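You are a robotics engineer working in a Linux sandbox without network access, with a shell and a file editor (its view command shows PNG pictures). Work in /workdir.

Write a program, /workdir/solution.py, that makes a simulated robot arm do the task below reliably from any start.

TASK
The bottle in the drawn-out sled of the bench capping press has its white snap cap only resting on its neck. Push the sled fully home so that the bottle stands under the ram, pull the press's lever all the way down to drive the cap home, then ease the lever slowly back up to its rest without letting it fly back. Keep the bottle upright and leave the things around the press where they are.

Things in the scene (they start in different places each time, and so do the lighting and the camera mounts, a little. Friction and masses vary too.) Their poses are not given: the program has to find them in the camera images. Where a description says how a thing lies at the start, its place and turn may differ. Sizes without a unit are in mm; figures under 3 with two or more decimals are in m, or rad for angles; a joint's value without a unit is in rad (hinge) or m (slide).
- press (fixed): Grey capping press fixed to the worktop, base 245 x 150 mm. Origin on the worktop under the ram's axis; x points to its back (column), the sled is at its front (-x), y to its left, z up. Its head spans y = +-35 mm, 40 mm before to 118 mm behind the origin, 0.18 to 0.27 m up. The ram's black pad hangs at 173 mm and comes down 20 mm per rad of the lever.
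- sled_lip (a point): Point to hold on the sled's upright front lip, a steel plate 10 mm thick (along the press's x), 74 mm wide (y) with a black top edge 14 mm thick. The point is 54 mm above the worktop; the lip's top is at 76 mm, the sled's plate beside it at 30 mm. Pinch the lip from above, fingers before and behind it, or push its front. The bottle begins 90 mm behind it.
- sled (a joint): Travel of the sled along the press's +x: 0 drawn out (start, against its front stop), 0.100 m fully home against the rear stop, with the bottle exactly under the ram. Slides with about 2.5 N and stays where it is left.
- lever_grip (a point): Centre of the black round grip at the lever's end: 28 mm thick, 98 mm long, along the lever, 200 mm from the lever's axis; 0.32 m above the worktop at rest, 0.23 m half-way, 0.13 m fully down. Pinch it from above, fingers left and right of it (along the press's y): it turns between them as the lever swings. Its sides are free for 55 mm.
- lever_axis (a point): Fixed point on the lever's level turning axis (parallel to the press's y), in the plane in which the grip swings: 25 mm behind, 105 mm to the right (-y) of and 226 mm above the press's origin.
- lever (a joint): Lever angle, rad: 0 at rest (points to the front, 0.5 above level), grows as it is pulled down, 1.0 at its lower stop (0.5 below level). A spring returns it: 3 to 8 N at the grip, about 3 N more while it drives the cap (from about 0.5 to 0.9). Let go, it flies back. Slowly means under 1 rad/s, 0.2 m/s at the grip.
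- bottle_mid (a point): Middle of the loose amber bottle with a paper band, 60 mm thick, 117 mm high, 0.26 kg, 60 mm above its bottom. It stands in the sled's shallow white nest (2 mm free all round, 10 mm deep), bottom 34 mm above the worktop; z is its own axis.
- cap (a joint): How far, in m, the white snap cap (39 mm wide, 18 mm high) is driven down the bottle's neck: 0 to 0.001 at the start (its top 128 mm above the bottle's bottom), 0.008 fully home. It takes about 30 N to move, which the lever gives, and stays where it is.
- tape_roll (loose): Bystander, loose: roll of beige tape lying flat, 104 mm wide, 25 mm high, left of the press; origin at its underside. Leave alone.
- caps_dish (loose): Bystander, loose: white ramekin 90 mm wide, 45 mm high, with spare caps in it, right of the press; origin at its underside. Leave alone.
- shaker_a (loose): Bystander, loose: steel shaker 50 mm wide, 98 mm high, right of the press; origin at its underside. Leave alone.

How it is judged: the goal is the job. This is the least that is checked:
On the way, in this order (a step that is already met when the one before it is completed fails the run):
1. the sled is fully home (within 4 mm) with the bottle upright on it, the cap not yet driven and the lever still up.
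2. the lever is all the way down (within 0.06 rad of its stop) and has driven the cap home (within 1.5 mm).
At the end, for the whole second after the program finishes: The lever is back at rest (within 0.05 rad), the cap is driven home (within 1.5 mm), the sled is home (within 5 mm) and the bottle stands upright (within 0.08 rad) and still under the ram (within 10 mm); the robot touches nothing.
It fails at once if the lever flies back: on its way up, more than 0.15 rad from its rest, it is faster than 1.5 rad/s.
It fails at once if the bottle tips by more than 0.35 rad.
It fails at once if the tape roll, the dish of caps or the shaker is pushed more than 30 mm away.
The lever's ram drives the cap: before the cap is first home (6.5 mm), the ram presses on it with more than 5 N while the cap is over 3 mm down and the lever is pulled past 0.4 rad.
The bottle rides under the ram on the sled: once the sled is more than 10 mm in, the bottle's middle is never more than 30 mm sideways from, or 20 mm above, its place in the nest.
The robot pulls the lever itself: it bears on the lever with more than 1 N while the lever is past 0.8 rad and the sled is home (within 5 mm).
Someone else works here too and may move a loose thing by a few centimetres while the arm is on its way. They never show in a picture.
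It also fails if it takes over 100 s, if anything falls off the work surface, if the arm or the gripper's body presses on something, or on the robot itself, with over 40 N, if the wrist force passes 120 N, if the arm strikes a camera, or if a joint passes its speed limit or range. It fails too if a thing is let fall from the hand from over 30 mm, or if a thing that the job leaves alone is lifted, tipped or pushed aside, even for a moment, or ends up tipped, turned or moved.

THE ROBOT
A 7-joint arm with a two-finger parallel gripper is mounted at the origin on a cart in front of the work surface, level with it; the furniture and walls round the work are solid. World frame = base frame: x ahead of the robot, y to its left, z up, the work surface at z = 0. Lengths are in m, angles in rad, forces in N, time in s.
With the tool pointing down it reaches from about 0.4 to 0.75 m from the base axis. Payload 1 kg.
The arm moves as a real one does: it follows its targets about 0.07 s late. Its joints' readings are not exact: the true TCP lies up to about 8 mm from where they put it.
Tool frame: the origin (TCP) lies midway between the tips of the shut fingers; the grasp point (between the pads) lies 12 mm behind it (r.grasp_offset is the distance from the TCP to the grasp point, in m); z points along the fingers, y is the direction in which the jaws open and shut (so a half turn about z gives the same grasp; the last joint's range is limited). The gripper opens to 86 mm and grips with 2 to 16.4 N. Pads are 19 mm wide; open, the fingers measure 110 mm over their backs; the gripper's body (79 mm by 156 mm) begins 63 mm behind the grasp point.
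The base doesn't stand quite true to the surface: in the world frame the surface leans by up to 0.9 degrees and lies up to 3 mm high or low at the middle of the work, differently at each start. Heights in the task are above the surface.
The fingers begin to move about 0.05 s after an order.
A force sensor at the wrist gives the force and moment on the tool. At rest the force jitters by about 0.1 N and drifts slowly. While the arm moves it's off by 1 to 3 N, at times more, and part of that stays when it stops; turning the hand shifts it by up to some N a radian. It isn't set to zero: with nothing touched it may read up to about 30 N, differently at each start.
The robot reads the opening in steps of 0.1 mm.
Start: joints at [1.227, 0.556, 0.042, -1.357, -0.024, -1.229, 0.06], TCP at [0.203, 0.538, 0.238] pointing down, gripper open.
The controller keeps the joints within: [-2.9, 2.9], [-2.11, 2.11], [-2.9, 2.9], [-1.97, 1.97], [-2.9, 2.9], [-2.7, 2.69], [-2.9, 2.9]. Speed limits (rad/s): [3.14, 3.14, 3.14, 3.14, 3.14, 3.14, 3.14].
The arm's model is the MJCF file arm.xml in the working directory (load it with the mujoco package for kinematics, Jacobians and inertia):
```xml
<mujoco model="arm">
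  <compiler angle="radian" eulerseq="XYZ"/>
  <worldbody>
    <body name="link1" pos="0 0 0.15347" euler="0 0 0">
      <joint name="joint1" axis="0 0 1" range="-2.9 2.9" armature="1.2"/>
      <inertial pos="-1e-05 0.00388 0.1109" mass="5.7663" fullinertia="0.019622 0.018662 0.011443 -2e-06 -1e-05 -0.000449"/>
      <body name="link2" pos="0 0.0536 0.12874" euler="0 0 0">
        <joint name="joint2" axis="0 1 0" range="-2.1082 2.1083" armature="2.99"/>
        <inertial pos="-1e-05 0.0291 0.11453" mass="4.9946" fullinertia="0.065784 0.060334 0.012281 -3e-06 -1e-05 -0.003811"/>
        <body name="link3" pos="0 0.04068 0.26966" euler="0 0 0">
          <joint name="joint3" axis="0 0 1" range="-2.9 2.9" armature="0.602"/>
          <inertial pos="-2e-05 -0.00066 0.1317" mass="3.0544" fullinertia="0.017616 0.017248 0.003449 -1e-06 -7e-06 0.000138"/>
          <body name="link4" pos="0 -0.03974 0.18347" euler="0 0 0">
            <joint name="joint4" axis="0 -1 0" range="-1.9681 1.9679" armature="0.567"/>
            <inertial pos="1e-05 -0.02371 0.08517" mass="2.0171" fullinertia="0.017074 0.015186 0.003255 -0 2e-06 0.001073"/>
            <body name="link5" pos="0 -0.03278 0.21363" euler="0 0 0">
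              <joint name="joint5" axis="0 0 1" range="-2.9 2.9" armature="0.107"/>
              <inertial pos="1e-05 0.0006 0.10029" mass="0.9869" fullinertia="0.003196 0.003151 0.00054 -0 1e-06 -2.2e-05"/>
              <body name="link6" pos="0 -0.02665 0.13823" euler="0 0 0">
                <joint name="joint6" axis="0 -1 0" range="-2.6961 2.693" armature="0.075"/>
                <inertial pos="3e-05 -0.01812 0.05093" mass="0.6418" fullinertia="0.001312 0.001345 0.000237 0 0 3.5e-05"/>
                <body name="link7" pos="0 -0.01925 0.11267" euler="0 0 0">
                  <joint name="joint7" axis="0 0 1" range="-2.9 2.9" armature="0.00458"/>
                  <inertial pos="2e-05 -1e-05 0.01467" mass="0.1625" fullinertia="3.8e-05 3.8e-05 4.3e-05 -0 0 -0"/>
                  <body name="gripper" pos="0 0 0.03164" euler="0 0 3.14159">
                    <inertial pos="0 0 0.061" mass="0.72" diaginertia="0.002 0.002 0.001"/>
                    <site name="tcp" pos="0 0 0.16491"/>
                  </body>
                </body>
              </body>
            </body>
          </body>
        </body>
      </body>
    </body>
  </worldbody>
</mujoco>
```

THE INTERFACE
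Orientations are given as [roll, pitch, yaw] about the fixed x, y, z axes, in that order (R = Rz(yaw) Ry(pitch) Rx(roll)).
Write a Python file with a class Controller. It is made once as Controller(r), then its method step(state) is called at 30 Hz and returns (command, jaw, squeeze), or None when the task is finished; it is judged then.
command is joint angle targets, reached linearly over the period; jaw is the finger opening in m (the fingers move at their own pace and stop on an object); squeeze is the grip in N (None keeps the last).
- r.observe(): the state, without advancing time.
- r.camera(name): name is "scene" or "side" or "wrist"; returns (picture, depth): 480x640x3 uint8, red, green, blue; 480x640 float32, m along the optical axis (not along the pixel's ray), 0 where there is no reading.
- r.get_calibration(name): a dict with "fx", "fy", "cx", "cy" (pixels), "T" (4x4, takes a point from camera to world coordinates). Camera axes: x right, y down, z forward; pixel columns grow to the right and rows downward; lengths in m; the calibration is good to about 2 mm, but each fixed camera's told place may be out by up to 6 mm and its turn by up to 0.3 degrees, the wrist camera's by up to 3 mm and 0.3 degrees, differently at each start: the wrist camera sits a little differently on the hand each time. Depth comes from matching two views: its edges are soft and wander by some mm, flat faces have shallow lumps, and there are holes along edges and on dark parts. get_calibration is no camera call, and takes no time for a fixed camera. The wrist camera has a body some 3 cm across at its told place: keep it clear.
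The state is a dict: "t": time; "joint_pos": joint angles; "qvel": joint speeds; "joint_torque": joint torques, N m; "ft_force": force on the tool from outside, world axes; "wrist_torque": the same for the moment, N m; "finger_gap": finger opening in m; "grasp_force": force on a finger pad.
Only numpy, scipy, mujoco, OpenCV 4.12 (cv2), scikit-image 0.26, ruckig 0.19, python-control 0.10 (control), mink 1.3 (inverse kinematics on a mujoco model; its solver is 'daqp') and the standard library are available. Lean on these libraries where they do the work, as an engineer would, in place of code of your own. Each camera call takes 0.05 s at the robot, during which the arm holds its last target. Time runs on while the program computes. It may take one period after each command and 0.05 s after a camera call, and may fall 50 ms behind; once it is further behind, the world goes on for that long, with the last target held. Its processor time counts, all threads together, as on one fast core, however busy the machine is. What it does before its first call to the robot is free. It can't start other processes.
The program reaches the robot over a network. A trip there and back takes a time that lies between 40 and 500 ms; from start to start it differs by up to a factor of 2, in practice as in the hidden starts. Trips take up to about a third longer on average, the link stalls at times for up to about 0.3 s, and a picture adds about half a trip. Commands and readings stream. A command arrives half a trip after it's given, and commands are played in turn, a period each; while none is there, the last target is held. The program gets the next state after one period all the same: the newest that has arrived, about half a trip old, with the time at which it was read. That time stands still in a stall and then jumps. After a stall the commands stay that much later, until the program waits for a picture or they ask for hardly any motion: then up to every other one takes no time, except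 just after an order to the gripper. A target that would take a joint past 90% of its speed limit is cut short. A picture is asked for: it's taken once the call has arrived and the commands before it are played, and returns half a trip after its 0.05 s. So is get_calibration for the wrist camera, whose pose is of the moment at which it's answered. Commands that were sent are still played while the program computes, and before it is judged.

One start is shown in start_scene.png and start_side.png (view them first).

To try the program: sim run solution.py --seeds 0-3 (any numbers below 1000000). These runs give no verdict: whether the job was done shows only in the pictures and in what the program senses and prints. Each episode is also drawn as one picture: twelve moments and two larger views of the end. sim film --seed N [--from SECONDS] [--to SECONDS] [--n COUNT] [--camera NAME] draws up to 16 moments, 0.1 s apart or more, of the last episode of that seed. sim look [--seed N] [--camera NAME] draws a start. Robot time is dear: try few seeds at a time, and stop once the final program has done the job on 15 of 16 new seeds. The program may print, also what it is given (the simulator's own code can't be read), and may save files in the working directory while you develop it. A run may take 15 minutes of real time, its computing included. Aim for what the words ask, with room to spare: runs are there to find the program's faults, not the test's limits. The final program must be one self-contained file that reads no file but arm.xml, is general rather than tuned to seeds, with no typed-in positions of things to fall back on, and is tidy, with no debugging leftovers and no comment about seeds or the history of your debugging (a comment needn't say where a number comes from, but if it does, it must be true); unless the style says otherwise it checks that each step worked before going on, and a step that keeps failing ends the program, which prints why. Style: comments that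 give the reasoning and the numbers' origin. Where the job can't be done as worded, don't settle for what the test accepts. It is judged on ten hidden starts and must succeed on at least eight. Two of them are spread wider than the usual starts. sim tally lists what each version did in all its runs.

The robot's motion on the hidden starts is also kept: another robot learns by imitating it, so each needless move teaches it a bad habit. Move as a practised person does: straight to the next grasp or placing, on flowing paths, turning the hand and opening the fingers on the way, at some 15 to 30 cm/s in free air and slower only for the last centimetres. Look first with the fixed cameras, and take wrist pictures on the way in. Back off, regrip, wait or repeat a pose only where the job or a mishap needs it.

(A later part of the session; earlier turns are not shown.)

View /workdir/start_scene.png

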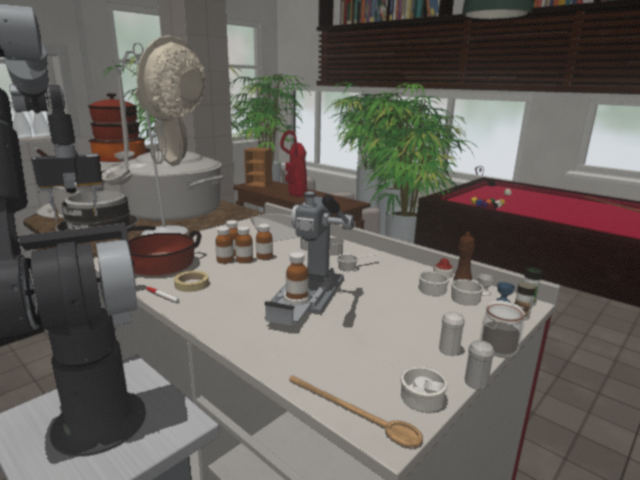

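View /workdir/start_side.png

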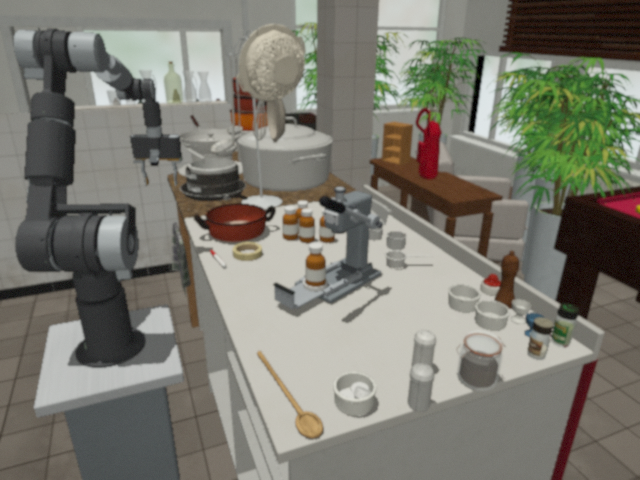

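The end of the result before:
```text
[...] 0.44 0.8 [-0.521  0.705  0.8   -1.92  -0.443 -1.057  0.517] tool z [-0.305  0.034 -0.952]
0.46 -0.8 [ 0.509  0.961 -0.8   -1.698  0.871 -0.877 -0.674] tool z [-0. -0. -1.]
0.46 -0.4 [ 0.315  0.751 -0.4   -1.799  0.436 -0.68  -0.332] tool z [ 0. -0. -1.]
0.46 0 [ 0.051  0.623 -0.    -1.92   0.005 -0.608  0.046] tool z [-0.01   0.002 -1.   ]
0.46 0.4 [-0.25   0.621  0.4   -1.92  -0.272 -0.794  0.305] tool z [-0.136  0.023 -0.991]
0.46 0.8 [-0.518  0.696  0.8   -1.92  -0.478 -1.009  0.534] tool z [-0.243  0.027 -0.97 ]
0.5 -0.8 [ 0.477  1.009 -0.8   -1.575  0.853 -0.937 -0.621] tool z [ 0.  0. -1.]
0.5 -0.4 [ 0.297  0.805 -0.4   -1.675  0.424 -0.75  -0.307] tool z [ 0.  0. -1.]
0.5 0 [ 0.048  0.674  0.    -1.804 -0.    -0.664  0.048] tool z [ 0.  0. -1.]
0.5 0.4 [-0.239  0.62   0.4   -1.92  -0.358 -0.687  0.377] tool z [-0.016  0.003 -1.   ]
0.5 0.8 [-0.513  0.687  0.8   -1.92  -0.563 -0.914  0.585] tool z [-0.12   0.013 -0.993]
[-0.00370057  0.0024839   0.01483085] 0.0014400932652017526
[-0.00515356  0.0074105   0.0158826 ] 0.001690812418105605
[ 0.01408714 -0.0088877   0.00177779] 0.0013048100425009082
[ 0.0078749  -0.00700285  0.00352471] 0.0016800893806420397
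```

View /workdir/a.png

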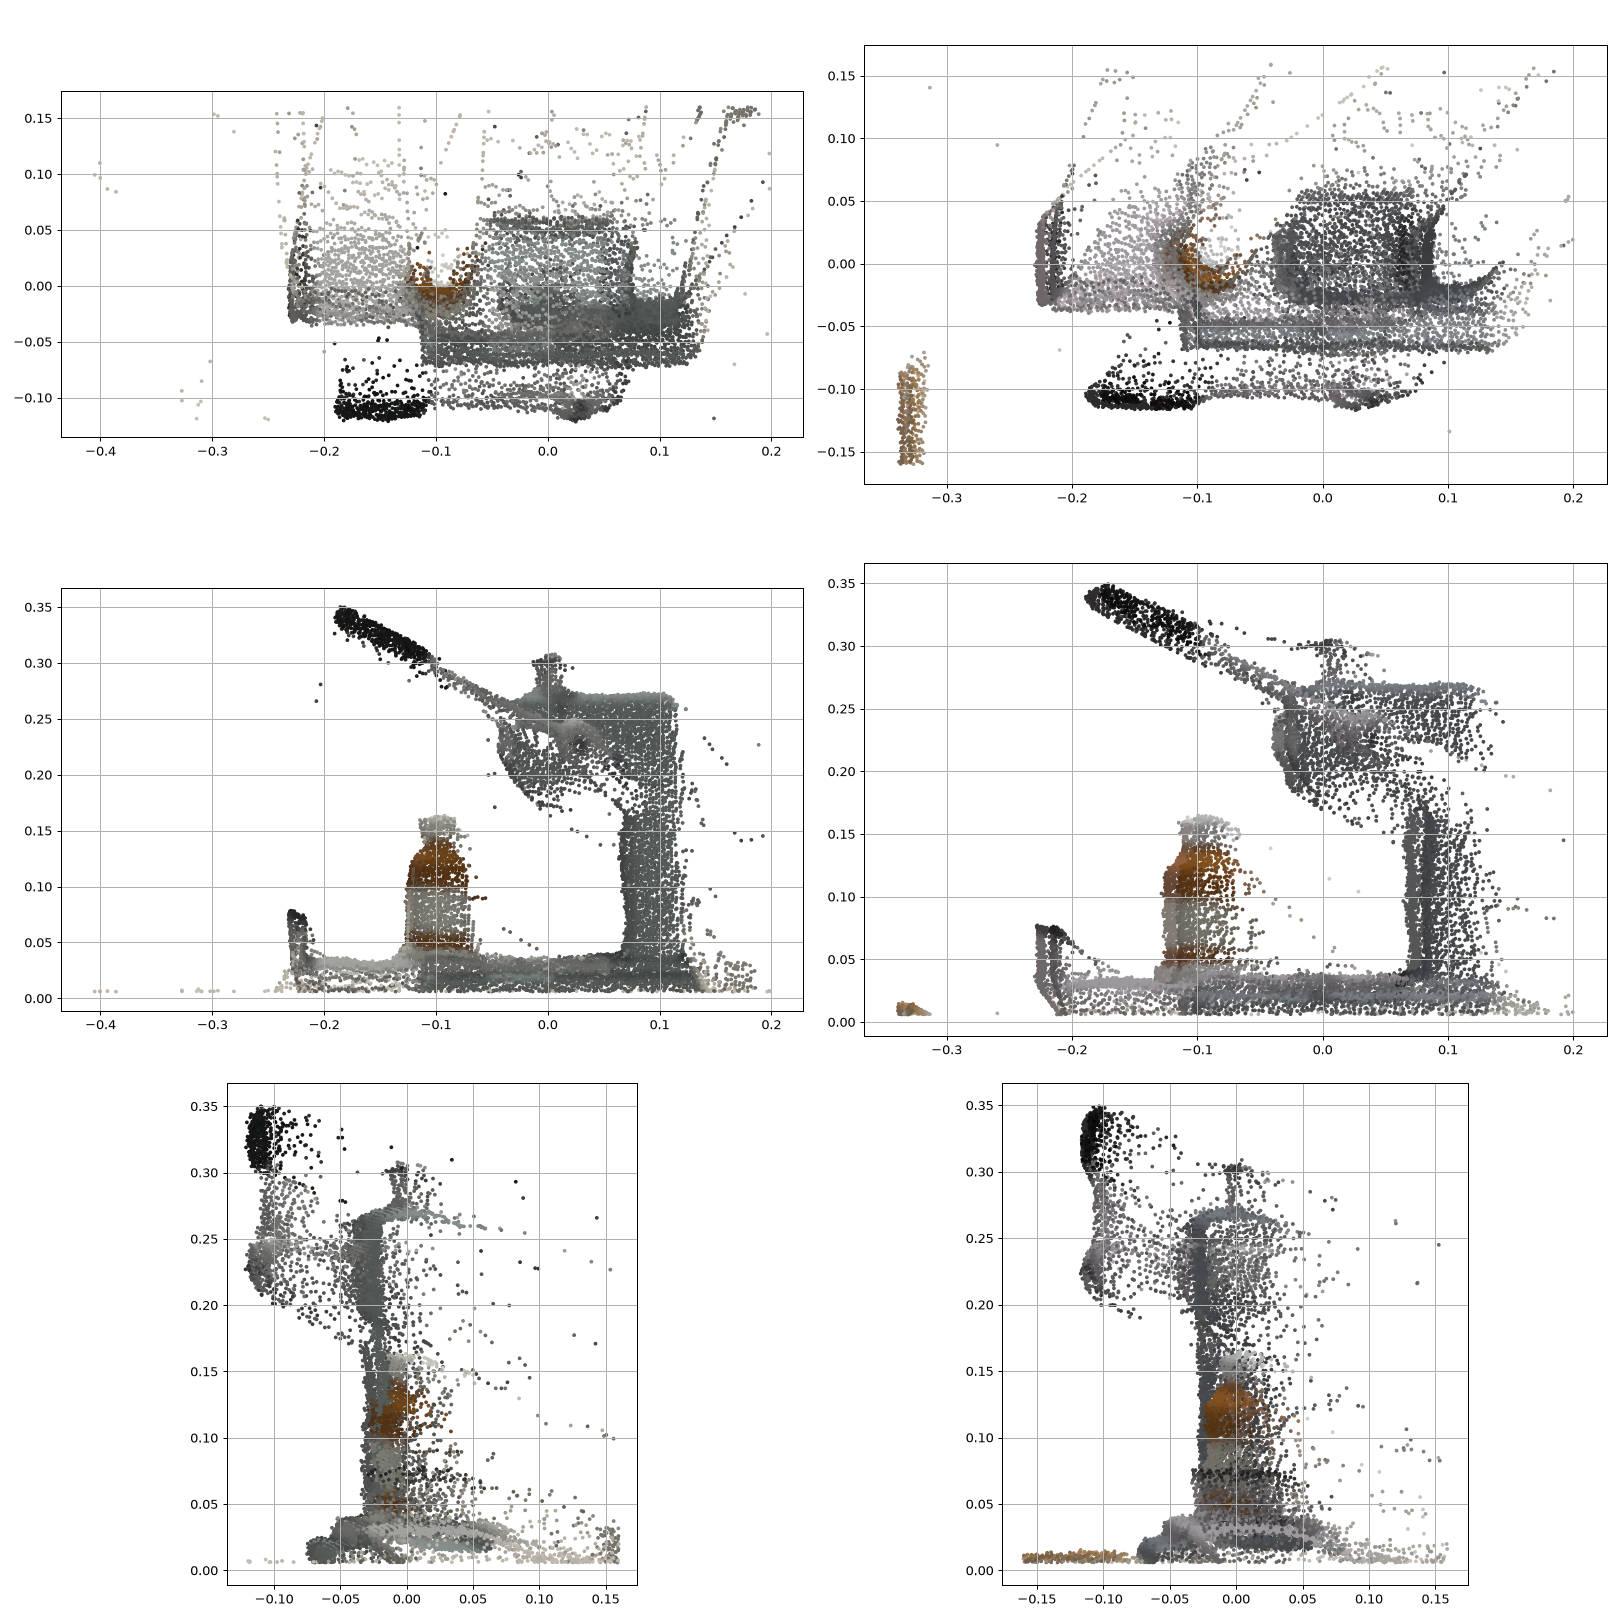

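```bash
cd /workdir; cat > solution.py <<'E'
"""Capping press: push the sled home, pull the lever to its stop, ease it back up.

The press is found by fitting a model of it to the fixed cameras' depth points.
That is good to about a centimetre, which is enough to push a 74 mm lip with
shut fingers. One wrist picture, taken where the path turns down onto the lever,
checks the sled and places the grip relative to the hand. Both hard stops are
found by force, because neither the cameras nor the joints are exact enough.

Unless said otherwise, places are in the press's frame, in m.
"""
from collections import deque

import cv2
import mink
import mujoco
import numpy as np
import ruckig
from scipy.interpolate import BSpline
from scipy.optimize import least_squares
from scipy.spatial.transform import Rotation

DT = 1 / 30

# ---- The press, from the task's description ----
TRAVEL = 0.100
LIP_OUT = -TRAVEL - 0.030 - 0.090      # bottle's axis, less its radius, less 90 mm
AXIS = np.array([0.025, -0.105, 0.226])
LEVER_ARM = 0.200
REST_SLOPE = 0.5
STOP_ANGLE = 1.0

# ---- The hand ----
JAW_OPEN = 0.086
GRIP_THICKNESS = 0.028
SQUEEZE = 16.4            # all there is: only the pads' friction holds the lever
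PUSH_HEIGHT = 0.050       # fingertips midway up the lip (30 to 76 mm)
TOUCH_X = LIP_OUT - 0.005 - 0.0095     # TCP at the lip: half a lip and half a pad
# The wrist camera stands 79 mm ahead of the TCP at the height of the press's head,
# and would touch it at the end of the push. Leaning back gains about 40 mm.
PUSH_LEAN = 0.26

# ---- Speeds (m/s) ----
FREE_SPEED = 0.28
PUSH_SPEED = 0.10         # a knock at this speed has 1/14 of the energy that tips the bottle
LEVER_SPEED = 0.12        # 0.6 rad/s, against the 1 rad/s that counts as slow
FEEL_SPEED = 0.025        # the arm goes on for about 0.25 s after a touch: 6 mm
TRIES = 3


class Failure(Exception):
    """A step did not work and cannot be put right."""


def grip_point(angle):
    slope = REST_SLOPE - angle
    return AXIS + LEVER_ARM * np.array([-np.cos(slope), 0.0, np.sin(slope)])


def pull_direction(angle):
    slope = REST_SLOPE - angle
    return np.array([-np.sin(slope), 0.0, -np.cos(slope)])


class Frame:
    """The press's pose in the world."""

    def __init__(self, origin, rotation):
        self.origin, self.rotation = np.asarray(origin, float), rotation

    def to_world(self, points):
        return points @ self.rotation.T + self.origin

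    def to_local(self, points):
        return (points - self.origin) @ self.rotation

    def moved(self, shift, turn=0.0):
        c, s = np.cos(turn), np.sin(turn)
        spin = np.array([[c, -s, 0], [s, c, 0], [0, 0, 1]])
        return Frame(self.to_world(np.asarray(shift)), self.rotation @ spin)


# ---------------------------------------------------------------- perception

def box_distance(p, low, high, rounding=0.0):
    low, high = np.array(low), np.array(high)
    d = np.abs(p - (low + high) / 2) - (high - low) / 2 + rounding
    return np.linalg.norm(np.maximum(d, 0), axis=1) + np.minimum(d.max(1), 0) - rounding


def capsule_distance(p, a, b, radius):
    a, along = np.array(a), np.subtract(b, a)
    share = np.clip((p - a) @ along / (along @ along), 0, 1)
    return np.linalg.norm(p - a - share[:, None] * along, axis=1) - radius


def grip_distance(p):
    centre = grip_point(0)
    half = (centre - AXIS) / LEVER_ARM * (0.098 - GRIP_THICKNESS) / 2
    return capsule_distance(p, centre - half, centre + half, GRIP_THICKNESS / 2)


def lip_distance(p, travel):
    x = LIP_OUT + travel
    return box_distance(p, (x - 0.006, -0.037, 0.025), (x + 0.006, 0.037, 0.076))


def press_distance(p, travel):
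    """Signed distance to the press above its base, lever at rest.

    Sizes that the task does not give (column, shaft, hub) were measured in depth pictures.
    """
    x = travel - TRAVEL
    return np.min([
        box_distance(p, (-0.040, -0.035, 0.180), (0.118, 0.035, 0.270), 0.010),  # head
        box_distance(p, (0.066, -0.028, 0.020), (0.118, 0.028, 0.200), 0.005),   # column
        capsule_distance(p, AXIS, grip_point(0), 0.007),                         # shaft
        capsule_distance(p, AXIS, AXIS * (1, 0, 1), 0.016),                      # hub
        capsule_distance(p, (x, 0, 0.030), (x, 0, 0.113), 0.030),                # bottle
        grip_distance(p),
        lip_distance(p, travel),
    ], axis=0)


def depth_points(depth, calibration, pose, max_step):
    """World points of a depth picture, without the soft edges that trail behind things."""
    window = np.ones((3, 3), np.uint8)
    nearest = cv2.erode(np.where(depth > 0, depth, np.float32(np.inf)), window)
    v, u = np.nonzero((depth > 0) & (cv2.dilate(depth, window) - nearest < max_step * depth))
    z = depth[v, u]
    points = np.column_stack([(u - calibration["cx"]) / calibration["fx"] * z,
                              (v - calibration["cy"]) / calibration["fy"] * z, z])
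    return points @ pose[:3, :3].T + pose[:3, 3]


def thinned(points, count):
    return points[np.linspace(0, len(points) - 1, min(count, len(points))).astype(int)]


def robust_fit(residuals, start, scale):
    return least_squares(residuals, start, loss="cauchy", f_scale=scale,
                         xtol=1e-3, ftol=1e-3, max_nfev=15).x


def find_press(clouds):
    """The press's frame from the fixed cameras' clouds, or None if it is not there."""
    levelled, slopes = [], []
    for cloud in clouds:
        # The worktop within the arm's reach; this leaves out the hand at its start.
        cloud = cloud[(np.abs(cloud[:, 0] - 0.65) < 0.32) & (np.abs(cloud[:, 1]) < 0.5)
                      & (np.abs(cloud[:, 2] - 0.17) < 0.21)]
        top = thinned(cloud[np.abs(cloud[:, 2]) < 0.025], 1500)
        if len(top) < 100:
            continue
        plane = robust_fit(lambda a: top[:, 2] - a[0] - top[:, :2] @ a[1:], np.zeros(3), 0.003)
        cloud[:, 2] -= plane[0] + cloud[:, :2] @ plane[1:]
        levelled.append(cloud[cloud[:, 2] > 0.045])
        slopes.append(plane[1:])
    if not levelled:
        return None
    points, slope = np.vstack(levelled), np.mean(slopes, axis=0)

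    # The head is the densest cluster at its height.
    high = thinned(points[np.abs(points[:, 2] - 0.24) < 0.035, :2], 300)
    if len(high) < 30:
        return None
    close = np.linalg.norm(high[:, None] - high, axis=2) < 0.08
    head = np.append(high[close[close.sum(1).argmax()]].mean(0), 0.0)
    points = points[np.linalg.norm(points[:, :2] - head[:2], axis=1) < 0.32]

    # The worktop's told height (0, within 3 mm) beats the cameras'; its lean is theirs.
    points[:, 2] += (points[:, :2] - head[:2]) @ slope
    table = Frame(head, Rotation.from_rotvec([slope[1], -slope[0], 0]).as_matrix())

    def misfit(frame, sample):
        return press_distance(frame.to_local(sample), 0.0)

    # Try every heading about the head's middle, then refine the best, coarse to fine.
    few, many = thinned(points, 300), thinned(points, 1200)
    guesses = [table.moved((0, 0, 0), turn).moved((-0.03, 0.02, 0))
               for turn in np.linspace(-np.pi, np.pi, 36, endpoint=False)]
    frame = min(guesses, key=lambda f: np.minimum(np.abs(misfit(f, few)), 0.04).sum())
    for sample, scale in ((few, 0.015), (many, 0.003)):
        a = robust_fit(lambda a: misfit(frame.moved((a[0], a[1], 0), a[2]), sample),
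                       np.zeros(3), scale)
        frame = frame.moved((a[0], a[1], 0), a[2])

    local = frame.to_local(points)
    local = local[(np.abs(local[:, 0] + 0.05) < 0.2) & (np.abs(local[:, 1] + 0.04) < 0.1)]
    fitting = np.abs(press_distance(local, 0.0)) < 0.008
    return frame if fitting.sum() > 300 and fitting.mean() > 0.6 else None


def refine_at_lever(frame, cloud):
    """From a wrist cloud: the frame placed by the grip, and the sled's travel."""
    return frame, TRAVEL


# -------------------------------------------------------------------- motion

class Arm:
    """Kinematics, and the joint targets last sent."""

    def __init__(self):
        self.model = mujoco.MjModel.from_xml_path("arm.xml")
        self.model.jnt_range[:] += (0.03, -0.03)      # stay off the joints' ends
        self.data = mujoco.MjData(self.model)
        self.target = mink.Configuration(self.model)
        # Where the reach runs out the hand tilts and keeps its place.
        self.hand = mink.FrameTask("tcp", "site", position_cost=10.0, orientation_cost=1.0)
        # Joint 3 swings the elbow and takes up the seventh degree of freedom.
        self.elbow = mink.PostureTask(self.model, cost=np.eye(7)[2] * 0.1)
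        self.limits = [mink.ConfigurationLimit(self.model)]

    def pose(self, q):
        self.data.qpos[:] = q
        mujoco.mj_kinematics(self.model, self.data)
        pose = np.eye(4)
        pose[:3, :3], pose[:3, 3] = self.data.site_xmat[0].reshape(3, 3), self.data.site_xpos[0]
        return pose

    def solve(self, position, rotation, elbow):
        self.hand.set_target(mink.SE3.from_rotation_and_translation(
            mink.SO3.from_matrix(rotation), position))
        self.elbow.set_target(np.eye(7)[2] * elbow)
        for _ in range(3):
            step = mink.solve_ik(self.target, [self.hand, self.elbow], 1.0, "daqp",
                                 damping=1e-4, limits=self.limits)
            self.target.integrate_inplace(step, 1.0)
        return self.target.q


def station(position, turn=0.0, lean=0.0, elbow=0.0):
    """A point of a path: the TCP, the hand's turn and backward lean, and joint 3."""
    return np.array([*position, turn, lean, elbow])


class Path:
    """Stations by the distance that the TCP has gone."""

    def __init__(self, stations):
        self.stations = np.asarray(stations)
        steps = np.linalg.norm(np.diff(self.stations[:, :3], axis=0), axis=1)
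        self.distance = np.concatenate([[0.0], np.cumsum(steps)])
        self.length = self.distance[-1]

    @classmethod
    def rounded(cls, corners):
        """A B-spline from the first corner to the last that cuts the ones between."""
        degree = min(3, len(corners) - 1)
        knots = np.r_[[0] * degree, np.linspace(0, 1, len(corners) - degree + 1), [1] * degree]
        return cls(BSpline(knots, np.array(corners), degree)(np.linspace(0, 1, 400)))

    def at(self, distance):
        return np.array([np.interp(distance, self.distance, c) for c in self.stations.T])


def pace(legs):
    """Distances, one per period, for legs of (end distance, top speed); jerk-limited."""
    planner, order, result = ruckig.Ruckig(1, DT), ruckig.InputParameter(1), ruckig.Trajectory(1)
    order.max_acceleration, order.max_jerk = [0.7], [5.0]
    order.current_position = order.current_velocity = [0.0]
    distances, time = [], DT
    for i, (end, speed) in enumerate(legs):
        handover = min(speed, legs[i + 1][1]) if i + 1 < len(legs) else 0.0
        order.max_velocity, order.target_position, order.target_velocity = [speed], [end], [handover]
        planner.calculate(order, result)
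        while time < result.duration:
            distances.append(result.at_time(time)[0][0])
            time += DT
        time -= result.duration
        order.current_position, order.current_velocity = [end], [handover]
    return distances + [legs[-1][0]]


# ---------------------------------------------------------------- the job

class Controller:
    def __init__(self, r):
        self.r = r
        self.arm = Arm()
        self.forces = deque(maxlen=3)
        self.jaw = JAW_OPEN
        self.job = self.run()

    def step(self, state):
        self.state = state
        self.forces.append(np.array(state["ft_force"]))
        try:
            return next(self.job, None)
        except Failure as reason:
            print("Stopped:", reason)
            return None

    # ---- senses and orders

    def force(self):
        return np.mean(self.forces, axis=0) @ self.press.rotation

    def tcp(self):
        return self.press.to_local(self.arm.pose(self.state["joint_pos"])[:3, 3])

    def command(self, here):
        self.here = here
        turn, lean, elbow = here[3:]
        hand = Rotation.from_euler("ZYX", [turn, -lean, np.pi]).as_matrix()
        q = self.arm.solve(self.press.to_world(here[:3]), self.press.rotation @ hand, elbow)
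        return q, self.jaw, SQUEEZE

    def follow(self, path, legs):
        for distance in pace(legs):
            yield self.command(path.at(distance))

    # ---- steps

    def run(self):
        self.look()
        yield from self.push_sled()
        yield from self.rise_to_lever()
        self.look_at_lever()
        yield from self.take_lever()
        yield from self.pull_lever()
        yield from self.ease_lever()
        yield from self.let_go()

    def look(self):
        self.wrist = self.r.get_calibration("wrist")
        self.mount = np.linalg.inv(self.arm.pose(self.r.observe()["joint_pos"])) @ self.wrist["T"]
        for _ in range(TRIES):
            clouds = []
            for name in ("scene", "side"):
                calibration = self.r.get_calibration(name)
                clouds.append(depth_points(self.r.camera(name)[1], calibration,
                                           calibration["T"], 0.02))
            self.press = find_press(clouds)
            if self.press is not None:
                break
        else:
            raise Failure("the fixed cameras do not show the press with its sled drawn out")
        q = np.array(self.r.observe()["joint_pos"])
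        self.arm.target.update(q)
        pose = self.arm.pose(q)
        turn, pitch, _ = Rotation.from_matrix(self.press.rotation.T @ pose[:3, :3]).as_euler("ZYX")
        self.here = station(self.press.to_local(pose[:3, 3]), turn, -pitch, q[2])
        self.elbow = -0.8

    def push_sled(self):
        e = self.elbow
        home = TOUCH_X + TRAVEL
        front = station((TOUCH_X - 0.035, 0.005, PUSH_HEIGHT), elbow=e)
        over = self.here + 0.6 * (front - self.here)
        over[2] = 0.19
        above = front + station((-0.005, 0.01, 0.04))
        path = Path.rounded([self.here, over, above, front,
                             station((TOUCH_X, 0.005, PUSH_HEIGHT), elbow=e),
                             station((home - 0.04, 0.005, PUSH_HEIGHT), lean=PUSH_LEAN, elbow=e),
                             station((home + 0.025, 0.005, PUSH_HEIGHT), lean=PUSH_LEAN, elbow=e)])
        self.jaw = 0.0
        end = path.length
        legs = [(end - 0.165, FREE_SPEED), (end - 0.035, PUSH_SPEED), (end, FEEL_SPEED)]
        sliding = []
        for distance in pace(legs):
            yield self.command(path.at(distance))
            if distance > end - 0.09:
                push = -self.force()[0]
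                sliding.append(push)
                if push > np.median(sliding) + 7:
                    break
        print("sled stop at", self.tcp()[0] - home, push - np.median(sliding))

    def rise_to_lever(self):
        e = self.elbow
        grip = grip_point(0)
        x, y, z = self.here[:3]
        path = Path.rounded([self.here,
                             station((x - 0.04, y + 0.005, z + 0.01), lean=PUSH_LEAN, elbow=e),
                             station((-0.18, 0.03, 0.15), lean=PUSH_LEAN / 2, elbow=e),
                             station((-0.17, 0.03, 0.32), elbow=e),
                             station((-0.16, 0.01, 0.395), elbow=e),
                             station(grip + (0, 0.02, 0.07), elbow=e),
                             station(grip + (0, 0, 0.05), elbow=e)])
        for distance in pace([(path.length, FREE_SPEED)]):
            if distance > 0.08:
                self.jaw = JAW_OPEN
            yield self.command(path.at(distance))

    def look_at_lever(self):
        depth = self.r.camera("wrist")[1]
        pose = self.arm.pose(self.r.observe()["joint_pos"]) @ self.mount
        press, travel = refine_at_lever(self.press, depth_points(depth, self.wrist, pose, 0.02))
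        self.here[:3] = press.to_local(self.press.to_world(self.here[:3]))
        self.press = press

    def at_lever(self, angle):
        return station(grip_point(angle) - (0, 0, self.r.grasp_offset), elbow=self.elbow)

    def take_lever(self):
        path = Path.rounded([self.here, self.at_lever(0) + station((0, 0, 0.03)), self.at_lever(0)])
        yield from self.follow(path, [(path.length, 0.15)])
        self.free = self.force()
        self.jaw = 0.0
        for _ in range(45):
            yield self.command(self.here)
            if self.state["grasp_force"] > 0.7 * SQUEEZE:
                break
        print("gap", self.state["finger_gap"], self.force() - self.free)

    def pull_lever(self):
        for distance in pace([(0.92 * LEVER_ARM, LEVER_SPEED), (1.1 * LEVER_ARM, FEEL_SPEED)]):
            self.angle = distance / LEVER_ARM
            yield self.command(self.at_lever(self.angle))
            load = -(self.force() - self.free) @ pull_direction(self.angle)
            if self.angle > 0.9 and load > 18:
                break
        print("lever stop", self.angle, load)

    def ease_lever(self):
        for distance in pace([(self.angle * LEVER_ARM, LEVER_SPEED)]):
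            yield self.command(self.at_lever(self.angle - distance / LEVER_ARM))

    def let_go(self):
        self.jaw = JAW_OPEN
        for _ in range(30):
            yield self.command(self.here)
            if self.state["finger_gap"] > GRIP_THICKNESS + 0.006:
                break
        path = Path.rounded([self.here, self.here + station((0, 0, 0.06))])
        yield from self.follow(path, [(path.length, FREE_SPEED)])
E
cat > dbg_tail.py <<'E'

import pickle, time as _t
class _R:
    def __init__(s,r,log): s.r=r;s.log=log;s.grasp_offset=r.grasp_offset
    def observe(s): return s.r.observe()
    def get_calibration(s,n): return s.r.get_calibration(n)
    def camera(s,n):
        o=s.r.camera(n); s.log['pics'].append((n,o,s.r.observe(),None if n=='wrist' else s.r.get_calibration(n))); return o
_C=Controller
class Controller(_C):
    def __init__(s,r):
        s.log={'pics':[],'rows':[]}; super().__init__(_R(r,s.log))
    def step(s,st):
        o=super().step(st)
        if o is not None:
            g=s.job
            names=[]
            while g is not None and hasattr(g,'gi_code'): names.append(g.gi_code.co_name); g=g.gi_yieldfrom
            s.log['rows'].append(dict(st,cmd=o[0].copy(),jaw=o[1],here=s.here.copy(),tcp=s.tcp(),R=s.press.rotation,o=s.press.origin,ph=names[1] if len(names)>1 else ''))
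        else:
            s.log['mount']=s.mount;s.log['wrist']=s.wrist
            nm='logs/%d.pkl'%(_t.time_ns()//1000000%10**8); pickle.dump(s.log,open(nm,'wb')); print(nm)
        return o
E
mkdir -p logs
cat > t1.py <<'E'
import pickle,glob,time,numpy as np
from solution import *
np.set_printoptions(precision=4,suppress=True)
for f in sorted(glob.glob('data/g*')):
    D=pickle.load(open(f,'rb'));t=time.process_time()
    cl=[depth_points(D[n][1],D[n][2],D[n][2]['T'],.02) for n in ('scene','side')]
    t1=time.process_time();F=find_press(cl);t2=time.process_time()
    s=''
    for G in [F]+[find_press([c]) for c in cl]:
        s+=' | None' if G is None else ' | %s %.3f'%(G.origin[:2],np.arctan2(G.rotation[1,0],G.rotation[0,0]))
    L=F.to_local(np.vstack(cl));L=L[(abs(L[:,0]+.05)<.2)&(abs(L[:,1]+.04)<.1)&(L[:,2]>.045)&(L[:,2]<.38)]
    print(s,'lip',F.to_world(np.array([-.22,0,0]))[:2],len(L),(abs(press_distance(L,0))<.008).mean().round(2),round(t1-t,3),round(t2-t1,3))
E
OMP_NUM_THREADS=1 python t1.py
```

```text
Traceback (most recent call last):
  File "/workdir/t1.py", line 11, in <module>
    L=F.to_local(np.vstack(cl));L=L[(abs(L[:,0]+.05)<.2)&(abs(L[:,1]+.04)<.1)&(L[:,2]>.045)&(L[:,2]<.38)]
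      ^^^^^^^^^^
AttributeError: 'NoneType' object has no attribute 'to_local'
```

```bash
cd /workdir; cat > t2.py <<'E'
import pickle,glob,numpy as np,cv2
from solution import *
D=pickle.load(open('data/g0_1289.pkl','rb'))
out=[]
for n in ('scene','side'):
    d=D[n][1];w=np.ones((3,3),np.uint8)
    r=(cv2.dilate(d,w)-cv2.erode(np.where(d>0,d,np.float32(np.inf)),w))/np.maximum(d,.01)
    out.append(cv2.applyColorMap((np.nan_to_num(r)/.05*255).clip(0,255).astype(np.uint8),cv2.COLORMAP_JET)[150:380,200:450])
cv2.imwrite('a.png',cv2.resize(np.hstack(out),None,fx=3,fy=3,interpolation=0))
E
python t2.py; sed 's/    return frame if fitting.sum/    print(fitting.sum(),fitting.mean(),head,frame.origin,frame.rotation[:2,0]);return frame if 1 or fitting.sum/' solution.py > s2.py; sed 's/from solution/from s2/' t1.py > t1b.py; OMP_NUM_THREADS=1 python t1b.py
```

View /workdir/a.png

```text
2132 0.47674418604651164 [0.6326 0.0577 0.    ] [ 0.6018  0.0479 -0.0005] [0.793  0.6091]
1079 0.46408602150537637 [0.6193 0.0639 0.    ] [ 0.5942  0.0579 -0.0004] [0.8011 0.5984]
1076 0.4997677659080353 [0.6472 0.0531 0.    ] [ 0.6054  0.0452 -0.0006] [0.7826 0.6224]
 | [0.6018 0.0479] 0.655 | [0.5942 0.0579] 0.642 | [0.6054 0.0452] 0.672 lip [ 0.4273 -0.0861] 4265 0.49 0.03 0.037
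2691 0.5057320052621688 [ 0.6816 -0.0107  0.    ] [0.6576 0.017  0.0003] [ 0.7855 -0.6189]
2544 0.9496080627099664 [ 0.673 -0.011  0.   ] [0.6683 0.0419 0.0008] [ 0.9222 -0.3867]
1412 0.530229064964326 [ 0.691  -0.0111  0.    ] [0.6618 0.02   0.0003] [ 0.7791 -0.6268]
 | [0.6576 0.017 ] -0.667 | [0.6683 0.0419] -0.397 | [0.6618 0.02  ] -0.678 lip [0.4848 0.1531] 5285 0.5 0.019 0.043
4193 0.9153023357345558 [0.6686 0.084  0.    ] [0.6561 0.1239 0.0006] [0.985  0.1725]
1263 0.5221165770979743 [0.6551 0.0851 0.    ] [0.6117 0.1054 0.0005] [0.9669 0.2551]
2010 0.9327146171693735 [0.6801 0.0851 0.    ] [0.6545 0.1265 0.0006] [0.9851 0.1721]
 | [0.6561 0.1239] 0.173 | [0.6117 0.1054] 0.258 | [0.6545 0.1265] 0.173 lip [0.4394 0.086 ] 4794 0.91 0.011 0.034
2182 0.5074418604651163 [0.6341 0.2065 0.    ] [0.5864 0.2071 0.0006] [0.8244 0.5659]
2101 0.8986313088109495 [0.6219 0.2095 0.    ] [0.6257 0.2397 0.    ] [0.868  0.4964]
1830 0.9191361125062782 [0.6532 0.2047 0.    ] [0.6253 0.2344 0.0004] [0.87   0.4928]
 | [0.5864 0.2071] 0.602 | [0.6257 0.2397] 0.519 | [0.6253 0.2344] 0.515 lip [0.4051 0.0826] 4183 0.52 0.012 0.035
2807 0.5240851381628081 [ 0.6785 -0.021   0.    ] [ 0.6555 -0.0002  0.0003] [ 0.9209 -0.3898]
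2682 0.9387469373468673 [ 0.6687 -0.0147  0.    ] [0.6605 0.0324 0.0005] [ 0.989 -0.148]
1320 0.5219454329774614 [ 0.6835 -0.0224  0.    ] [ 0.658  -0.003   0.0003] [ 0.9208 -0.3899]
 | [ 0.6555 -0.0002] -0.400 | [0.6605 0.0324] -0.149 | [ 0.658 -0.003] -0.401 lip [0.453  0.0855] 5371 0.53 0.011 0.034
5567 0.9398953233158872 [ 0.6925 -0.0822  0.    ] [ 0.675  -0.0261  0.0001] [ 0.912  -0.4101]
2812 0.9480782198246797 [ 0.6852 -0.0767  0.    ] [ 0.6743 -0.0253 -0.0001] [ 0.9111 -0.4121]
2762 0.9340547852553264 [ 0.7008 -0.0851  0.    ] [ 0.6774 -0.0275  0.0003] [ 0.913  -0.4077]
 | [ 0.675  -0.0261] -0.423 | [ 0.6743 -0.0253] -0.425 | [ 0.6774 -0.0275] -0.420 lip [0.4744 0.0641] 5996 0.94 0.011 0.034
4930 0.8831959871013974 [ 0.6641 -0.0668  0.    ] [ 0.647  -0.0296  0.0002] [0.9923 0.1233]
1469 0.5244555515887183 [ 0.6402 -0.0639  0.    ] [ 0.5992 -0.0476  0.0004] [0.9753 0.2207]
2637 0.9537070524412297 [ 0.6869 -0.0659  0.    ] [ 0.6566 -0.0273  0.0004] [0.9927 0.12  ]
 | [ 0.647  -0.0296] 0.124 | [ 0.5992 -0.0476] 0.223 | [ 0.6566 -0.0273] 0.120 lip [ 0.4287 -0.0568] 5935 0.87 0.012 0.034
5046 0.9398398211957534 [0.6309 0.0227 0.    ] [0.6216 0.0886 0.0008] [ 0.7929 -0.6094]
1467 0.5429311621021465 [0.6249 0.0214 0.    ] [0.6034 0.063  0.0005] [ 0.569  -0.8223]
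2516 0.944799098760796 [0.6346 0.0227 0.    ] [0.6194 0.0908 0.0008] [ 0.7949 -0.6067]
 | [0.6216 0.0886] -0.655 | [0.6034 0.063 ] -0.965 | [0.6194 0.0908] -0.652 lip [0.4472 0.2226] 5355 0.94 0.011 0.038
/workdir/t2.py:7: RuntimeWarning: overflow encountered in divide
  r=(cv2.dilate(d,w)-cv2.erode(np.where(d>0,d,np.float32(np.inf)),w))/np.maximum(d,.01)
/workdir/t2.py:8: RuntimeWarning: overflow encountered in divide
  out.append(cv2.applyColorMap((np.nan_to_num(r)/.05*255).clip(0,255).astype(np.uint8),cv2.COLORMAP_JET)[150:380,200:450])
```

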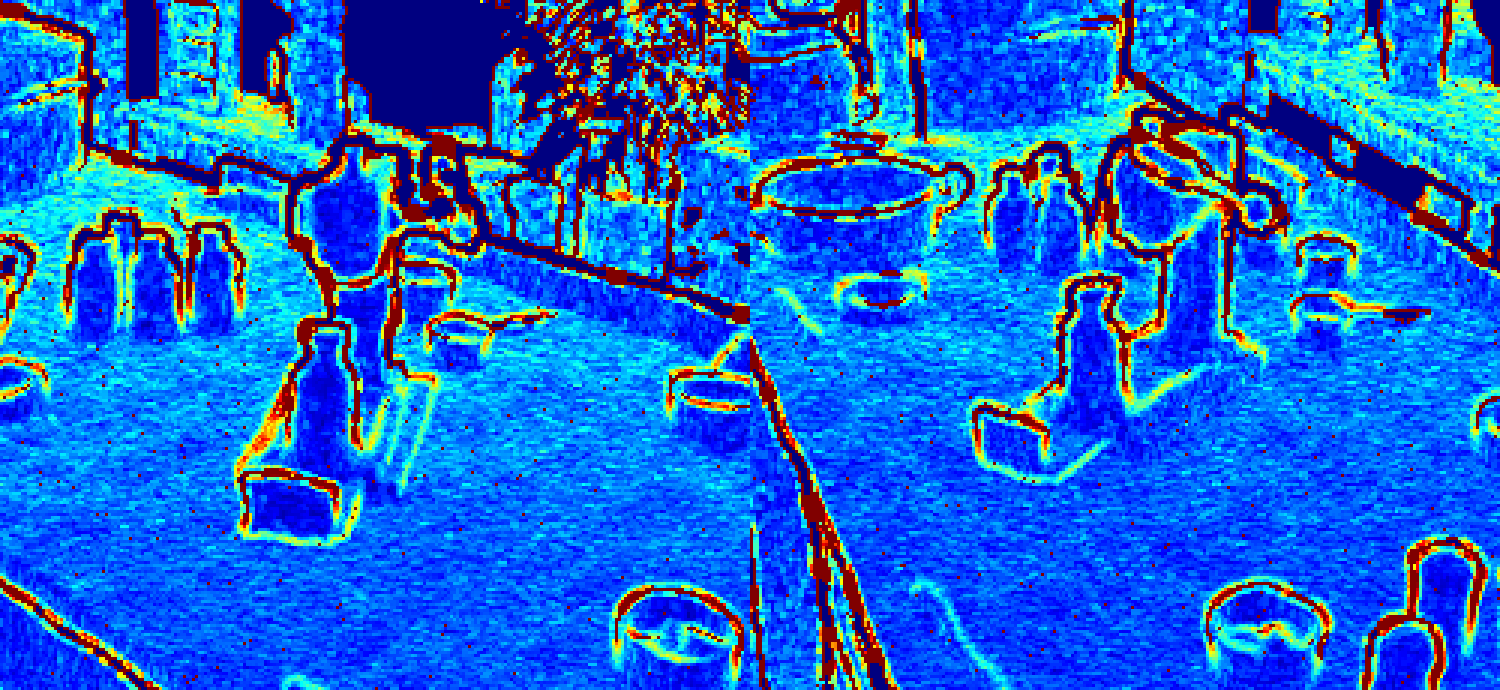

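```bash
cd /workdir; python - <<'E'
s=open('solution.py').read()
a=s.index("    def misfit(frame, sample):"); b=s.index("    local = frame.to_local(points)")
s=s[:a]+'''    few, many = thinned(points, 200), thinned(points, 1200)

    def settled(frame, sample, scale):
        def placed(a):
            return frame.moved((a[0], a[1], 0), a[2])
        return placed(robust_fit(lambda a: press_distance(placed(a).to_local(sample), 0.0),
                                 np.zeros(3), scale))

    def ranked(frames, cap):
        distance = press_distance(np.vstack([f.to_local(few) for f in frames]), 0.0)
        misfit = np.minimum(np.abs(distance), cap).reshape(len(frames), -1).sum(1)
        return [frames[i] for i in np.argsort(misfit)]

    # The cluster's middle lies up to 6 cm from the origin, towards the lever's hub. A
    # single fit can lock on to the model's far faces, so several guesses are refined.
    guesses = [table.moved((0, 0, 0), turn).moved((x, y, 0))
               for turn in np.linspace(-np.pi, np.pi, 36, endpoint=False)
               for x in (-0.04, -0.02, 0.0) for y in (0.02, 0.04, 0.06)]
    fits = [settled(guess, few, 0.006) for guess in ranked(guesses, 0.02)[:5]]
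    frame = settled(ranked(fits, 0.008)[0], many, 0.003)

'''+s[b:]
s=s.replace("fitting.mean() > 0.6","fitting.mean() > 0.7")
open('solution.py','w').write(s)
E
OMP_NUM_THREADS=1 python t1.py
```

```text
 | [0.6394 0.082 ] 0.561 | [0.6351 0.0876] 0.579 | [0.6404 0.0809] 0.567 lip [ 0.4532 -0.035 ] 4290 0.86 0.022 0.077
 | [0.6685 0.0471] -0.375 | [0.6683 0.0419] -0.397 | [0.6717 0.0499] -0.385 lip [0.4639 0.1278] 5308 0.88 0.014 0.074
 | [0.656 0.124] 0.173 | [0.6583 0.1203] 0.166 | [0.6544 0.1265] 0.173 lip [0.4393 0.0862] 4794 0.91 0.012 0.075
 | [0.6263 0.2372] 0.515 | [0.6257 0.2397] 0.519 | [0.6254 0.2344] 0.515 lip [0.4348 0.1289] 4210 0.89 0.011 0.066
 | [0.6598 0.0327] -0.148 | [0.6604 0.0325] -0.148 | [0.6581 0.0328] -0.147 lip [0.4422 0.0651] 5408 0.93 0.012 0.075
 | [ 0.675  -0.0261] -0.423 | [ 0.6742 -0.0252] -0.425 | [ 0.6772 -0.0274] -0.420 lip [0.4744 0.0642] 5996 0.94 0.012 0.075
 | [ 0.6468 -0.0297] 0.124 | [ 0.6462 -0.0316] 0.120 | [ 0.6567 -0.0273] 0.120 lip [ 0.4285 -0.0569] 5935 0.87 0.012 0.077
 | [0.6216 0.0886] -0.655 | [0.6239 0.0865] -0.658 | [0.6203 0.0903] -0.653 lip [0.4472 0.2226] 5355 0.94 0.013 0.079
```

```bash
cd /workdir; cat > dry.py <<'E'
import numpy as np,itertools,time,sys
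import solution as S
from solution import *
np.set_printoptions(precision=2,suppress=True,linewidth=170)
q0=np.array([1.227,0.556,0.042,-1.357,-0.024,-1.229,0.06])
class R:
    grasp_offset=.0115
    def observe(s): return dict(joint_pos=q0)
    def get_calibration(s,n): return dict(T=np.eye(4))
    def camera(s,n): return None,None
S.depth_points=lambda *a:None
S.refine_at_lever=lambda f,c:(f,TRAVEL)
S.print=lambda *a:None
g=np.array(list(itertools.product(np.linspace(-.04,.04,5),np.linspace(-.078,.078,9),np.linspace(-.165,-.075,5))))
def run(lip,yaw,plot=False):
    F=Frame([*lip,0],np.eye(3)).moved((0,0,0),yaw).moved((.22,0,0)); S.find_press=lambda c:F
    c=Controller(R());q=q0.copy();Q=[q];travel=0;clr={};A=Arm();gap=.086;P=[];tilt=0;tm=0;f=np.zeros(3);ph='';ang=0;tm=[]
    while 1:
        t=time.process_time()
        o=c.step(dict(joint_pos=q,ft_force=F.rotation@f,finger_gap=gap,grasp_force=16 if gap<.029 and ph not in('push_sled','rise_to_lever') else 0,t=len(Q)/30,qvel=np.zeros(7)))
        tm.append(time.process_time()-t)
        if o is None:break
        ph=c.job.gi_yieldfrom.gi_code.co_name
        q=o[0].copy();Q.append(q);T=A.pose(q);p=F.to_local(T[:3,3]);P.append(p)
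        gap=max(np.clip(o[1],gap-.003,gap+.003),0 if ph in('push_sled','rise_to_lever') else .028)
        tilt=max(tilt,np.linalg.norm(p-c.here[:3]));f=np.zeros(3)
        if ph=='push_sled' and p[2]<.076:
            travel=np.clip(p[0]-TOUCH_X,0,.1); f[0]=-2000*max(0,p[0]-TOUCH_X-.1)
        if ph in('take_lever','pull_lever','ease_lever') and gap<.029:
            ang=.5-np.arctan2(p[2]+.0115-AXIS[2],AXIS[0]-p[0]);f=-pull_direction(ang)*(3+5*ang+500*max(0,ang-1))
        if ph in('push_sled','rise_to_lever','take_lever'):
            w=lambda x:F.to_local(np.atleast_2d(x)@T[:3,:3].T+T[:3,3])
            X=A.data.xpos
            parts=dict(body=(w(g),0),cam=(w([.0786,.004,-.1435]),.02),wrist=(F.to_local(np.linspace(X[8],X[7],5)),.045),l6=(F.to_local(np.linspace(X[7],X[6],8)),.05),fore=(F.to_local(np.linspace(X[6],X[4],12)),.055))
            if ph=='rise_to_lever' and p[2]>.1: parts['fing']=(w([[0,s*(gap/2+.006),z] for s in(-1,1) for z in (-.008,-.03,-.05)]),.01)
            if ph=='push_sled' and travel==0 and (p[2]>.065 or abs(p[1])>.02): parts['tip']=(w([0,0,-.005]),.01)
            for k,(x,r) in parts.items():
                d=np.minimum(press_distance(x,travel),capsule_distance(x,(travel-.1,0,.1),(travel-.1,0,.145),.02)).min()-r
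                clr[k]=min(clr.get(k,1),d)
    Q=np.array(Q);P=np.array(P)
    print(lip,yaw,'T%.1f'%(len(Q)/30),'el%.2f'%c.elbow,{k:int(v*1000) for k,v in clr.items()},'v',(abs(np.diff(Q,axis=0)).max(0)*30),'q4 %.2f'%Q[:,3].min(),'err %.1f'%(tilt*1e3),'ms %.0f'%(1e3*np.sort(tm)[-2]))
    return P,Q
import matplotlib; matplotlib.use('Agg'); import matplotlib.pyplot as plt
fig,ax=plt.subplots(2,3,figsize=(18,11));ax=ax.ravel()
for lip,yaw in [((.44,.08),0),((.45,-.04),.56),((.447,.22),-.65),((.43,-.057),.12),((.39,0),0),((.40,-.15),.8),((.40,.3),-.8),((.40,.15),.8),((.45,-.15),-.6),((.54,.1),.3)]:
    P,Q=run(lip,yaw)
    ax[0].plot(P[:,0],P[:,1]);ax[1].plot(P[:,0],P[:,2]);ax[2].plot(P[:,1],P[:,2]);ax[3].plot(np.linalg.norm(np.diff(P,axis=0),axis=1)*30)
    if yaw==.56: ax[4].plot(Q);ax[5].plot(np.diff(Q,axis=0)*30)
for a in ax[:3]:a.set_aspect(1);a.grid()
plt.tight_layout();plt.savefig('a.png',dpi=85)
E
OMP_NUM_THREADS=1 python dry.py
```

View /workdir/a.png

```text
(0.44, 0.08) 0 T13.5 el-0.80 {'body': 33, 'cam': 29, 'wrist': 71, 'l6': 58, 'fore': 58, 'tip': 34, 'fing': 40} v [0.59 0.61 0.47 0.75 1.23 0.93 1.15] q4 -1.89 err 0.0 ms 1
(0.45, -0.04) 0.56 T13.9 el-0.80 {'body': 33, 'cam': 30, 'wrist': 71, 'l6': 47, 'fore': 43, 'tip': 33, 'fing': 40} v [0.92 0.64 1.03 0.96 1.29 0.84 1.25] q4 -1.94 err 0.2 ms 1
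(0.447, 0.22) -0.65 T13.0 el-0.80 {'body': 33, 'cam': 30, 'wrist': 71, 'l6': 62, 'fore': 62, 'tip': 34, 'fing': 40} v [0.25 0.61 0.65 0.67 0.87 0.86 0.69] q4 -1.70 err 0.0 ms 1
(0.43, -0.057) 0.12 T13.9 el-0.80 {'body': 33, 'cam': 30, 'wrist': 71, 'l6': 52, 'fore': 50, 'tip': 34, 'fing': 40} v [0.96 0.59 1.35 0.82 1.42 0.9  1.37] q4 -1.94 err 0.5 ms 1
(0.39, 0) 0 T13.7 el-0.80 {'body': 33, 'cam': 29, 'wrist': 71, 'l6': 55, 'fore': 53, 'tip': 32, 'fing': 40} v [0.86 1.08 1.65 0.75 1.67 0.95 1.66] q4 -1.94 err 1.8 ms 1
(0.4, -0.15) 0.8 T14.3 el-0.80 {'body': 33, 'cam': 29, 'wrist': 71, 'l6': 38, 'fore': 33, 'tip': 23, 'fing': 40} v [1.26 0.9  1.77 1.05 1.24 0.8  1.91] q4 -1.94 err 1.9 ms 1
(0.4, 0.3) -0.8 T12.7 el-0.80 {'body': 33, 'cam': 29, 'wrist': 71, 'l6': 59, 'fore': 56, 'tip': 35, 'fing': 40} v [0.23 0.65 0.85 0.78 0.96 0.75 1.16] q4 -1.80 err 0.0 ms 1
(0.4, 0.15) 0.8 T13.3 el-0.80 {'body': 33, 'cam': 29, 'wrist': 71, 'l6': 49, 'fore': 46, 'tip': 31, 'fing': 40} v [0.75 0.61 0.52 0.86 1.44 0.88 1.42] q4 -1.94 err 0.0 ms 1
(0.45, -0.15) -0.6 T14.1 el-0.80 {'body': 33, 'cam': 30, 'wrist': 71, 'l6': 60, 'fore': 60, 'tip': 36, 'fing': 40} v [1.03 0.64 1.13 0.76 1.04 0.92 0.95] q4 -1.94 err 0.2 ms 1
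(0.54, 0.1) 0.3 T13.6 el-0.80 {'body': 33, 'cam': 29, 'wrist': 71, 'l6': 57, 'fore': 56, 'tip': 34, 'fing': 40} v [0.66 0.58 0.44 0.98 0.9  0.91 0.79] q4 -1.69 err 0.0 ms 1
```

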